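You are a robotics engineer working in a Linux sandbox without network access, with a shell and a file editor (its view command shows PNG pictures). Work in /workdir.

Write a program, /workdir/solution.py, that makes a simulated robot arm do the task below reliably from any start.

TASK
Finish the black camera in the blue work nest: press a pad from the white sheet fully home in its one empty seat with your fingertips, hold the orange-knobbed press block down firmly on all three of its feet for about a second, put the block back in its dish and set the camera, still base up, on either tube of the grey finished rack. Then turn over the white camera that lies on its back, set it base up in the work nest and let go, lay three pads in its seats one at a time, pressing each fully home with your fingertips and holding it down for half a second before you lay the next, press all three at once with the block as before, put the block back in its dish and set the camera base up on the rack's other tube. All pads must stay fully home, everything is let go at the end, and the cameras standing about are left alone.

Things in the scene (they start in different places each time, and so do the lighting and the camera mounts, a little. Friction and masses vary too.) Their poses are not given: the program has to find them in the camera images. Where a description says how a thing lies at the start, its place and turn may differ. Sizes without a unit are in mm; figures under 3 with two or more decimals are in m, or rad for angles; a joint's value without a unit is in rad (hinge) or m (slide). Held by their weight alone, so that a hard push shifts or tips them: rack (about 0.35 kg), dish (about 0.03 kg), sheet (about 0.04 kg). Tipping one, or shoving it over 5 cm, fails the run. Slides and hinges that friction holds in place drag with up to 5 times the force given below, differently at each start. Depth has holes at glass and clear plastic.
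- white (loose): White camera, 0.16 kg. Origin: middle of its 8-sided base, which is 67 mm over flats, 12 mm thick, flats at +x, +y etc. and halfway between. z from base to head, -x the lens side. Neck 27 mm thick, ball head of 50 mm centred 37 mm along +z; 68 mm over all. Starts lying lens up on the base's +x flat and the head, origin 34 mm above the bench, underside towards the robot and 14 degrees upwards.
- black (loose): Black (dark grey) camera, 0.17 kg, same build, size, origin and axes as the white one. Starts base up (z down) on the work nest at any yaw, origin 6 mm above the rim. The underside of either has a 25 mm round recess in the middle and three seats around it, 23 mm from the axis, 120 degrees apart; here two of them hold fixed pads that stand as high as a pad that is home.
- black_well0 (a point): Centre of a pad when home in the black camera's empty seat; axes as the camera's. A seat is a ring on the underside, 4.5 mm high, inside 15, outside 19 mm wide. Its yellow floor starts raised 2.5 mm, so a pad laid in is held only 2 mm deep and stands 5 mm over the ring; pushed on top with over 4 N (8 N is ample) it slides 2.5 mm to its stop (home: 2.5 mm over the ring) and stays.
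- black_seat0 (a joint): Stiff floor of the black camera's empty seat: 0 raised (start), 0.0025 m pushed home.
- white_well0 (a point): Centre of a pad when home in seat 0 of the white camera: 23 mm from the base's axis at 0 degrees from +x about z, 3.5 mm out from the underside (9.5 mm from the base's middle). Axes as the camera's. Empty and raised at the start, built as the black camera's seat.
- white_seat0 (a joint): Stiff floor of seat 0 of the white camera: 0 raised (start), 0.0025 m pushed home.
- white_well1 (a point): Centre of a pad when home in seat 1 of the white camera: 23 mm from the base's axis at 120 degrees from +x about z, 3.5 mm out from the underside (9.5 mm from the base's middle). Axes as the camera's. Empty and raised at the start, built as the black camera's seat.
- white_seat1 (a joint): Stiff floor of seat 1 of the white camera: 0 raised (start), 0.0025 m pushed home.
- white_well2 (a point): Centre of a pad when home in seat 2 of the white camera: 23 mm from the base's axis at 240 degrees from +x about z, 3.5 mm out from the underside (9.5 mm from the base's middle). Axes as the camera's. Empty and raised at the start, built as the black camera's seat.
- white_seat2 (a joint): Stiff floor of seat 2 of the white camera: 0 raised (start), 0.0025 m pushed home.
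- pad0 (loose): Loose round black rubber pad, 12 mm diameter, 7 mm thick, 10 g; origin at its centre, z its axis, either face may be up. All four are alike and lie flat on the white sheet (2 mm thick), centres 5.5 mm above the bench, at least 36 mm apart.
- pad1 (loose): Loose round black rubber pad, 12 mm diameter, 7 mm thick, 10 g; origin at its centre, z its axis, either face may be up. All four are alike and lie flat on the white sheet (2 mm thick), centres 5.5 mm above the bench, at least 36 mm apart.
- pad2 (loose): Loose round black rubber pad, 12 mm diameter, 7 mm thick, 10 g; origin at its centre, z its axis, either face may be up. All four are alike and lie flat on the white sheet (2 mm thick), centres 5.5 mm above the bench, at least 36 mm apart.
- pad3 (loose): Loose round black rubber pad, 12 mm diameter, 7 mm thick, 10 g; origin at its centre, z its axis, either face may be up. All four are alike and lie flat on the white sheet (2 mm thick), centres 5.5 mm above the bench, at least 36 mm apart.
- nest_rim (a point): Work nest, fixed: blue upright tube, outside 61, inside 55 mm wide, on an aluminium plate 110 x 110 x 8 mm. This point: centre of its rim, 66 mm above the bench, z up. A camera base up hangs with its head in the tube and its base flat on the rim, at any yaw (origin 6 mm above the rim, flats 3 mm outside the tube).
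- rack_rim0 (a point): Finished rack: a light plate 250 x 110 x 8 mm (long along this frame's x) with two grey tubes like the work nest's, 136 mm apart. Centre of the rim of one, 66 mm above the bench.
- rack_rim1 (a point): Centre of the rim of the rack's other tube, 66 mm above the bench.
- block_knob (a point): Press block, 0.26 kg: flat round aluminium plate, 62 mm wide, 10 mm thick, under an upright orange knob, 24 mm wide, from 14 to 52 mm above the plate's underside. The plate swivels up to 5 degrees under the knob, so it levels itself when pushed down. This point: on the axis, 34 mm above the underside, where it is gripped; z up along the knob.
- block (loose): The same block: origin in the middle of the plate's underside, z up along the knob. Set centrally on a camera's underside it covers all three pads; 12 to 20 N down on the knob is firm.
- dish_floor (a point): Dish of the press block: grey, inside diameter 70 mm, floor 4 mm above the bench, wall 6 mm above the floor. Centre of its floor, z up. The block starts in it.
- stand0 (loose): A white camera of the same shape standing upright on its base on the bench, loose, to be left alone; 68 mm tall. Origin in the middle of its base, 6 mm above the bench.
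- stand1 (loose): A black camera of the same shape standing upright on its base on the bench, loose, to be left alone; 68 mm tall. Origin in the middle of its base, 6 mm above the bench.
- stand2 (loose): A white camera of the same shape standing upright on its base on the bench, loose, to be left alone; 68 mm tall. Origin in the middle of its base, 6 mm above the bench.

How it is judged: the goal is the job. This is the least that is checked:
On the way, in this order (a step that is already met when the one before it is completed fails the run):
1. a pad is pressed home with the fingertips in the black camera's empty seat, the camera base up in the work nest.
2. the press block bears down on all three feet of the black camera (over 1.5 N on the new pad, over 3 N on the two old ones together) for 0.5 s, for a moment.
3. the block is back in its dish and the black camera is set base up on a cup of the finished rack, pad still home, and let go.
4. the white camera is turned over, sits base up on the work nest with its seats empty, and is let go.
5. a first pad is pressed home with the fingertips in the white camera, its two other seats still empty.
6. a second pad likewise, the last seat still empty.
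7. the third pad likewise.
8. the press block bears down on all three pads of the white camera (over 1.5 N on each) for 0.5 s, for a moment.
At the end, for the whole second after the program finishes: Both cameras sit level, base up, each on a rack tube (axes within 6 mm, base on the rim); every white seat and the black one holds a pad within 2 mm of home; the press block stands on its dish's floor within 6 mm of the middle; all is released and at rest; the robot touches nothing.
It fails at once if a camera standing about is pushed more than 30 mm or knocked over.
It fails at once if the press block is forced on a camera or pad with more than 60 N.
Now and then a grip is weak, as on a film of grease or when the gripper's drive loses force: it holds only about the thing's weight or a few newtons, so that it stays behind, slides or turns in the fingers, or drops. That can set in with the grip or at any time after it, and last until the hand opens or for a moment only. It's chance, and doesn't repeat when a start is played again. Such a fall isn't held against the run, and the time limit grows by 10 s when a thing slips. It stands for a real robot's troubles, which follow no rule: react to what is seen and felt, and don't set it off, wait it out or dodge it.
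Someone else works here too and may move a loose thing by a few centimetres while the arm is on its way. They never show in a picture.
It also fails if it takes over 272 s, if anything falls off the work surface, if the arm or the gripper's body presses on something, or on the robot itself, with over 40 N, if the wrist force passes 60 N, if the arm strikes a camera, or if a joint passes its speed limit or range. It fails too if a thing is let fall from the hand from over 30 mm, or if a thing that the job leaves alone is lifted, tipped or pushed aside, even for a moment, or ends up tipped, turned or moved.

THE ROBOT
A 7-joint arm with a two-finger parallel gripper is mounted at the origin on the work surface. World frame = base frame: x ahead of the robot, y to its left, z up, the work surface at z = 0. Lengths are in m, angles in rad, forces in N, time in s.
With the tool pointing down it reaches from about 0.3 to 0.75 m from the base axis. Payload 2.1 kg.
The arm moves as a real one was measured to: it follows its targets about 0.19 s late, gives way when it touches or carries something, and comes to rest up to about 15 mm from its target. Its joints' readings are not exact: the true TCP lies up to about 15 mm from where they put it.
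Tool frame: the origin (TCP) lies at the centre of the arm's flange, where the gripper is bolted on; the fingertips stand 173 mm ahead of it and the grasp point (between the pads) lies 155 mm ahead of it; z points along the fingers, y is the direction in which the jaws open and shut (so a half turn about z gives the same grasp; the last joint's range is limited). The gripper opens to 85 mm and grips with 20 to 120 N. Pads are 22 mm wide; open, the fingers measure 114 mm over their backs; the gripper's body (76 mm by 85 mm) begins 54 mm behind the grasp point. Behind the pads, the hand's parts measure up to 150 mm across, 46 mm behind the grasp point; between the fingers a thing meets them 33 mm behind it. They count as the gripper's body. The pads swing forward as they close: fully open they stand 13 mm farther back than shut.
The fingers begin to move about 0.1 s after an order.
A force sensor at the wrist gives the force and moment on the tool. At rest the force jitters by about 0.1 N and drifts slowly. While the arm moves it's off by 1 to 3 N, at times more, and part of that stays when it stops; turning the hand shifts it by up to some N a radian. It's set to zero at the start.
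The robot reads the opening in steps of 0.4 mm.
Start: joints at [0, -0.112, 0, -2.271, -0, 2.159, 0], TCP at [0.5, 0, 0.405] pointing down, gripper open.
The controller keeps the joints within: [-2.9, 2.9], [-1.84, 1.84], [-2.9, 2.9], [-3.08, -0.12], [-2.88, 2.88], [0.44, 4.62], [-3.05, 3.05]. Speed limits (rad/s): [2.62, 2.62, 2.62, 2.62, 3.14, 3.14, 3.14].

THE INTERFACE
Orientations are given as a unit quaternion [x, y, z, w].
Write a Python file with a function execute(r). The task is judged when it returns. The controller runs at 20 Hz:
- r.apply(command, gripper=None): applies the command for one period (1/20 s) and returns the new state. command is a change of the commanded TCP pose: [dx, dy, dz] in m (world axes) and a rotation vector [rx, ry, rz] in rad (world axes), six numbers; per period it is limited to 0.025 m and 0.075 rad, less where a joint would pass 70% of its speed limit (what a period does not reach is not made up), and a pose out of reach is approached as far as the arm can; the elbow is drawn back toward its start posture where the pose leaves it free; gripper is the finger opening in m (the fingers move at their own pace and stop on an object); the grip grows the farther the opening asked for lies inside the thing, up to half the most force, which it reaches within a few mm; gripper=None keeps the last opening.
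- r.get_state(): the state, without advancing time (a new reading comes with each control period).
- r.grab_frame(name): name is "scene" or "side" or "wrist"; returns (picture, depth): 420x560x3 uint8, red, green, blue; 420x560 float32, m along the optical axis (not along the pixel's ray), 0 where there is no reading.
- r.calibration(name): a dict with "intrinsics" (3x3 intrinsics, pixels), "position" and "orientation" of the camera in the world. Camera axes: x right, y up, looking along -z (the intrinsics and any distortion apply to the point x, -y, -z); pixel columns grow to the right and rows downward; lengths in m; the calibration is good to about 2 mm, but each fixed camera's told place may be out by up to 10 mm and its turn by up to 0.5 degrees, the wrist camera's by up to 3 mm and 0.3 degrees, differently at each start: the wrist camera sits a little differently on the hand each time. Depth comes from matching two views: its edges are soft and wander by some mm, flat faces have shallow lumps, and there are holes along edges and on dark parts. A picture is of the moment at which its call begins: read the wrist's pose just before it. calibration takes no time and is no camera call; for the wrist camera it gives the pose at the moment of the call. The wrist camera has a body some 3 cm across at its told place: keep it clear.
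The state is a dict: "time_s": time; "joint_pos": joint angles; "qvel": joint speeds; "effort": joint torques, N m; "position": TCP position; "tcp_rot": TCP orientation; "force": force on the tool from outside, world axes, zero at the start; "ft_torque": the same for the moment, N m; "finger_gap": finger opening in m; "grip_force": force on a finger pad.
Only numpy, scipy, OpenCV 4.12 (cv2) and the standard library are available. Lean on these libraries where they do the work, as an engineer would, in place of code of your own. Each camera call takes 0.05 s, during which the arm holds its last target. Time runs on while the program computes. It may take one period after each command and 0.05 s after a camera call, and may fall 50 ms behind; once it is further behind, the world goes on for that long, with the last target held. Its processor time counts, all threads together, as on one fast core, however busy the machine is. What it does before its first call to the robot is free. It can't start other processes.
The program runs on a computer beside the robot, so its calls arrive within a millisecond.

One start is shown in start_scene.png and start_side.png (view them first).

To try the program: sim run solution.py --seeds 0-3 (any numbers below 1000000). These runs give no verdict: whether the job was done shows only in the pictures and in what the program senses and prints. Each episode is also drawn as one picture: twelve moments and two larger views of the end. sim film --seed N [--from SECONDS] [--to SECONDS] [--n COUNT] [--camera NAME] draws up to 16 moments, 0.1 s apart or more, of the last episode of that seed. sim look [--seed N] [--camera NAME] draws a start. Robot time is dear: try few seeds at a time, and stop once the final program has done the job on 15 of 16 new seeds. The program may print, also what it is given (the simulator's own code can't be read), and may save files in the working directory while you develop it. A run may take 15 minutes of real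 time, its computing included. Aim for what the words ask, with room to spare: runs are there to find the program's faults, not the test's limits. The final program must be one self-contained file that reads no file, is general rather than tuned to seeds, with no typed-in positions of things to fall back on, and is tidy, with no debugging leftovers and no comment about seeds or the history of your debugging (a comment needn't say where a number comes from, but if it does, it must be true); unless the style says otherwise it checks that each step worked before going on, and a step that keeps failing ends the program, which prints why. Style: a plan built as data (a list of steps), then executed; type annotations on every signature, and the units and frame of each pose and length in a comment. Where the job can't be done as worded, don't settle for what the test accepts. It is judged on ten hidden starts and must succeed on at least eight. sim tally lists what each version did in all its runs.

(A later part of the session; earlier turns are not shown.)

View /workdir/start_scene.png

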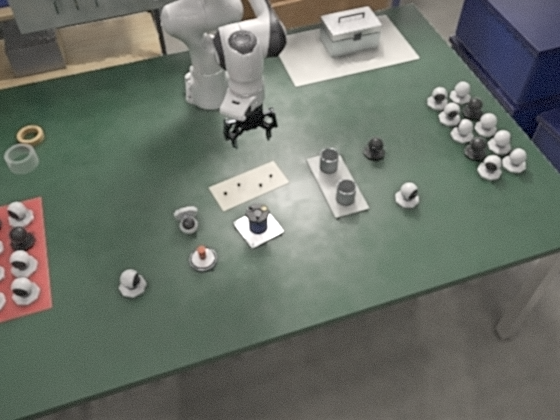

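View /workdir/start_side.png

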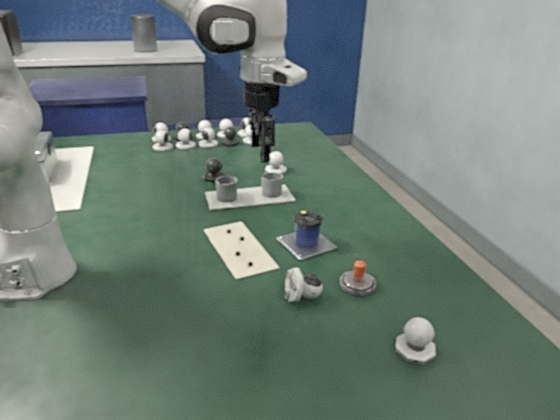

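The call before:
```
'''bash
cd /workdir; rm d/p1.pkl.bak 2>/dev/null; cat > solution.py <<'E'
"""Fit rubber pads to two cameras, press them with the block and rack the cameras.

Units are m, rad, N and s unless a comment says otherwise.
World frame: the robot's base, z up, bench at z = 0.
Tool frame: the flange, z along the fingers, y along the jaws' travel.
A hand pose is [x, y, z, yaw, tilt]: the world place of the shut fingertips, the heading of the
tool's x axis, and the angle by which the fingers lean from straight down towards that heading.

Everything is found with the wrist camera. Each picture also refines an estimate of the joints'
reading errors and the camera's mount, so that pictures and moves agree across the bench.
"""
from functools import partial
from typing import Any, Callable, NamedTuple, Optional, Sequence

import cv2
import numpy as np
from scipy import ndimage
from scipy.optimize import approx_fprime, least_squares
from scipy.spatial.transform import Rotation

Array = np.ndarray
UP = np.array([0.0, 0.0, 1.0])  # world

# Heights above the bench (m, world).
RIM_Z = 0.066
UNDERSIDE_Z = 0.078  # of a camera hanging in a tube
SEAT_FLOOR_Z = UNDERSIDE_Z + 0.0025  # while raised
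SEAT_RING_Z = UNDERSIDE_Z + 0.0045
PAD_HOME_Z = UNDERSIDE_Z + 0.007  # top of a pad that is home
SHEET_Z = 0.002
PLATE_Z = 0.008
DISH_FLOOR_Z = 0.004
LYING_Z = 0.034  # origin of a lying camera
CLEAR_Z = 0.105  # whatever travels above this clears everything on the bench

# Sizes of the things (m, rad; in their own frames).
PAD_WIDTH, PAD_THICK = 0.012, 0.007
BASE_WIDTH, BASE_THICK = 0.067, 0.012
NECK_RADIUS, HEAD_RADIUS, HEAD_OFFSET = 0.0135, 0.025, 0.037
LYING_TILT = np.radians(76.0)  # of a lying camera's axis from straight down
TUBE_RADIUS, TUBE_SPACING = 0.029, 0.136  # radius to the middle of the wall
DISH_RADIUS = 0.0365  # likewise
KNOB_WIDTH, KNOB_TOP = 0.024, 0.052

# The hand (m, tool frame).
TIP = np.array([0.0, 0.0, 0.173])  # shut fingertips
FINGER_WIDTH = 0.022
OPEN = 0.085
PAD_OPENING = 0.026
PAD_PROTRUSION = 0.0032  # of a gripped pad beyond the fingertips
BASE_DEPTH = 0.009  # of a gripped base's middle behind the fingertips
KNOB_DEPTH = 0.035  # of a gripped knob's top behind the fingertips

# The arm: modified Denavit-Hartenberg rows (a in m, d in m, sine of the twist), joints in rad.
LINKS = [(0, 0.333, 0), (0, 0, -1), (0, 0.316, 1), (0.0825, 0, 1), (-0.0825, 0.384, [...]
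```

```text
0.046 [ 0.   5.9 -3.9 -5.3 31.   0.1 -0.6 -0.  -0.1  0.3 -0.   1.5  0.4  0.4  0.   0. ]
0.022 [ 0.   2.7 -1.9 -7.5 31.1 -1.  -0.6 -0.   0.   0.  -0.1  1.5  0.4  2.5  0.   0. ]
0.024 [ 0.   0.6 -0.4 -9.8 31.8 -1.  -0.4 -0.  -0.   0.1 -0.2  1.4  0.4  2.4  0.   0. ]
0.03 [ 0.   1.1  1.7 -9.4 31.8 -1.2 -0.4 -0.  -0.1  0.1 -0.4  1.6  0.5  2.4  0.   0. ]
['the nest'] 0.17488225300000004 [0. 0. 0.] [0. 0. 0.] [] [] [0. 0. 0.] 0
0.021 [  0.    1.9   2.3  -7.2  31.6  -3.9 -15.7   0.1  -2.1  -0.   -1.    1.8  -0.    2.2   0.    0. ]
0.026 [  0.    1.4   1.9  -7.4  31.6  -4.1 -15.7   0.1  -2.2   0.   -0.9   1.8  -0.    2.4   0.    0. ]
0.021 [  0.    1.1   1.5  -9.3  32.   -2.1 -16.1   0.1  -2.3  -0.6  -0.6   1.4  -0.2   2.2   0.    0. ]
0.025 [  0.    1.1   1.4  -9.4  32.   -2.  -16.2   0.1  -2.3  -0.6  -0.6   1.4  -0.2   2.2   0.    0. ]
0.025 [  0.    1.2   1.3  -8.5  32.5  -2.6 -15.1   0.2  -2.4  -0.4  -0.5   0.9  -0.3   2.5 542.4  64.1]
0.025 [  0.    1.3   1.4  -7.6  32.2  -3.9 -14.6   2.5  -2.2  -0.   -0.9   1.3  -0.6   2.6 540.   64.3]
0.024 [  0.    1.2   1.8  -7.5  32.3  -2.2 -16.5   2.5  -2.3  -0.    0.8   1.4  -0.7   2.6 540.2  64.7]
0.025 [  0.    1.2   1.9  -7.4  32.3  -2.1 -16.5   2.5  -2.3   0.    0.9   1.4  -0.6   2.5 540.2  64.7]
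0.028 [  0.    1.3   1.9  -7.1  32.3  -2.5 -16.4   2.5  -2.3   0.1   0.8   1.4  -0.6   2.6 540.2  64.7]
0.025 [  0.    1.4   2.   -7.   32.2  -2.6 -16.4   2.5  -2.3   0.1   0.8   1.5  -0.6   2.6 540.2  64.7]
seat [] up None knob None tube [] ly None
    pads [ 431.6 -146.1    2.     6.8] [465.  -58.3   2.    6.8] [ 467.7 -110.2    2.     6.6] [502.5  52.6  78.    7.2] [512.2  93.2  74.3  10.4]
seat [] up None knob None tube [] ly None
    pads [502.3  52.5  78.    8.2] [510.7  91.3  78.    7.2]
seat [] up None knob [ 630.6 -129.9   55.5] tube [] ly None
    pads [ 431.8 -146.3    2.     6.9] [ 439.4 -208.     2.     5.9] [465.4 -58.4   2.    6.7] [ 467.7 -110.4    2.     6.4] [503.7  49.9  78.    7.2]
seat [] up None knob [ 630.7 -131.6   55.3] tube [] ly [ 503.5 -298.3   34.  5702.6]
    pads [ 431.6 -146.4    2.     6.3] [502.4  52.6  78.    7.1] [465.2 -58.8   2.    6.6] [ 439.2 -208.3    2.     6.8] [ 467.8 -110.7    2.     7. ]
seat [] up None knob None tube [] ly [ 503.5 -297.4   34.  5695. ]
    pads [ 608.1 -160.6    0.     4.6]
seat [] up None knob [ 630.4 -131.2   55.8] tube [] ly None
    pads
seat [] up None knob None tube [] ly None
    pads [ 431.4 -146.4    2.     7. ] [ 439.1 -207.9    2.     6.7] [464.8 -58.5   2.    7. ] [ 467.4 -110.7    2.     7.1]
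seat [] up None knob None tube [] ly None
    pads [412.2 473.9   0.    5.3]
seat [array([540.9,  64.6,  80.5])] up None knob [ 630.4 -128.    55.6] tube [] ly None
    pads [ 431.3 -146.5    2.     7.1] [ 633.2 -121.9   14.6    9. ] [ 467.6 -110.7    2.     6.9] [465.  -58.7   2.    6.7] [502.4  52.   78.    7.7] [510.9  91.3  78.    7.7]
seat [array([540.1,  64.9,  80.5])] up None knob None tube [] ly None
    pads [465.1 -58.4   2.    7.1] [502.7  52.3  78.    7.3] [510.9  91.3  78.    8.1]
seat [array([540.2,  64.8,  80.5])] up None knob None tube [] ly None
    pads [510.4  91.6  78.    8.3] [502.3  52.5  78.    7.4]
seat [array([540.8,  64.5,  80.5])] up None knob None tube [] ly None
    pads [510.8  91.2  78.    7.6] [502.6  52.2  78.    7.9] [465.  -58.2   2.    7. ] [ 464.9 -110.2    2.    10.5]
seat [array([540.2,  64.3,  80.5])] up None knob None tube [] ly None
    pads [465.2 -58.1   2.    6.9] [502.6  52.3  78.    7.7] [511.   91.2  78.    7.8]
seat [] up None knob None tube [] ly None
    pads [465.4 -56.9   2.    7.1] [502.7  52.3  78.    7.6] [511.2  91.   78.    7.7]
0.013 [ 0.   4.9 -3.4 -4.4 27.  -0.6 -0.5 -0.  -0.1  0.2  0.   1.3  0.4  0.3  0.   0. ]
0.012 [ 0.   4.  -0.6 -4.5 27.7 -1.4 -0.3 -0.   0.1 -0.2  0.1  1.1  0.3  2.3  0.   0. ]
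0.012 [ 0.   0.9  2.5 -7.8 29.  -1.2 -0.  -0.  -0.   0.  -0.   0.8  0.2  2.1  0.   0. ]
0.012 [ 0.   1.7  4.6 -7.1 29.4 -1.3 -0.1 -0.  -0.  -0.  -0.3  0.6  0.2  2.2  0.   0. ]
['the nest'] 0.18078651700000004 [0. 0. 0.] [0. 0. 0.] [] [] [0. 0. 0.] 0
0.012 [ 0.   1.9  4.9 -6.8 29.6 -1.3 -0.3 -0.  -0.  -0.1 -0.4  0.4  0.1  2.2  0.   0. ]
seat [] up None knob None tube [] ly None
    pads [463.5  67.2   2.    6.5] [488.1  27.5   2.    6.6] [491.4 -37.    2.    6.6] [514.6 -68.8   2.    6.7]
seat [] up None knob None tube [] ly None
    pads [458.7  68.5   2.    7. ] [483.   28.4   2.    6.7] [518.1 178.7   8.    7.3]
seat [] up None knob [ 548.5 -232.7   55.8] tube [] ly None
    pads [463.8  68.    2.    6.8] [488.2  28.2   2.    6.4] [491.2 -36.2   2.    6.7] [514.7 -68.    2.    6.7] [705.6 -97.5  78.    7.7] [ 707.3 -137.3   78.     9.4]
seat [] up None knob [ 551.  -235.6   55.5] tube [] ly [ 581.6 -368.4   34.  5740.2]
    pads [469.1  64.5   2.    6.1] [492.3  26.4   2.    6.6] [495.7 -38.4   2.    5.8] [519.  -70.3   2.    6.5] [709.9 -99.2  78.    9. ] [ 711.5 -138.8   78.     6.8]
seat [] up None knob [ 550.7 -235.6   55.4] tube [] ly [ 580.9 -369.    34.  5752.8]
    pads [468.2  65.9   2.    5.9] [492.4  26.3   2.    6.7] [495.7 -37.8   2.    6.2] [518.6 -69.8   2.    7.1] [711.8 -97.9  74.5   9.3] [ 711.4 -138.9   78.     9. ]
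0.012 [ 0.   6.3 -4.3 -5.5 34.7  1.1 -0.7 -0.  -0.1  0.4 -0.1  1.6  0.5  0.5  0.   0. ]
0.012 [ 0.   1.3 -3.9 -9.8 33.9  0.1 -1.  -0.  -0.1  0.3 -0.3  1.9  0.6  2.1  0.   0. ]
0.012 [  0.   -0.   -2.8 -11.2  34.4   0.1  -0.8  -0.   -0.1   0.4  -0.4   1.9   0.6   2.    0.    0. ]
0.012 [ 0.   1.9  2.2 -9.4 33.8 -0.4 -0.8 -0.  -0.2  0.2 -0.7  2.8  0.9  2.   0.   0. ]
['the nest'] 0.17026265400000007 [0. 0. 0.] [0. 0. 0.] [] [] [0. 0. 0.] 0
0.013 [ 0.   2.   2.3 -9.3 33.7 -0.4 -0.7 -0.  -0.2  0.2 -0.7  2.9  0.9  2.   0.   0. ]
seat [] up None knob None tube [] ly None
    pads [436.   -0.2   2.    6.7] [436.3  53.5   2.    6.8] [469.9 -44.    2.    6.9] [480.7 -96.3   2.    6.9] [541.   84.9  78.    7.4] [574.7  64.   78.    8.2]
seat [] up None knob None tube [] ly None
    pads [431.4   0.4   2.    7. ] [431.7  55.    2.    6.7] [536.   85.6  78.    7.4] [570.   64.7  78.    8.5] [564.4 112.8  74.6   4. ] [660.5 447.5  13.1   6.7]
seat [] up None knob [ 579.  -185.2   55.4] tube [] ly None
    pads [436.6   0.8   2.    6.7] [436.8  54.8   2.    7.1] [470.6 -42.9   2.    7.4] [481.3 -95.3   2.    6.9] [540.6  86.5  78.    7.2] [575.3  64.9  78.    8.6] [587.7 101.2  72.8   6.4]
seat [] up None knob [ 582.8 -189.2   55.3] tube [] ly [ 599.5 -370.    34.  6040.5]
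    pads [475.2 -45.2   2.    6. ] [485.8 -97.1   2.    6.5] [566.1  54.9   8.    8.6]
seat [] up None knob [ 582.9 -190.2   55.5] tube [] ly [ 599.3 -370.5   34.  6038.9]
    pads [474.7 -44.3   2.    6.5] [486.2 -97.4   2.    6.2]
```

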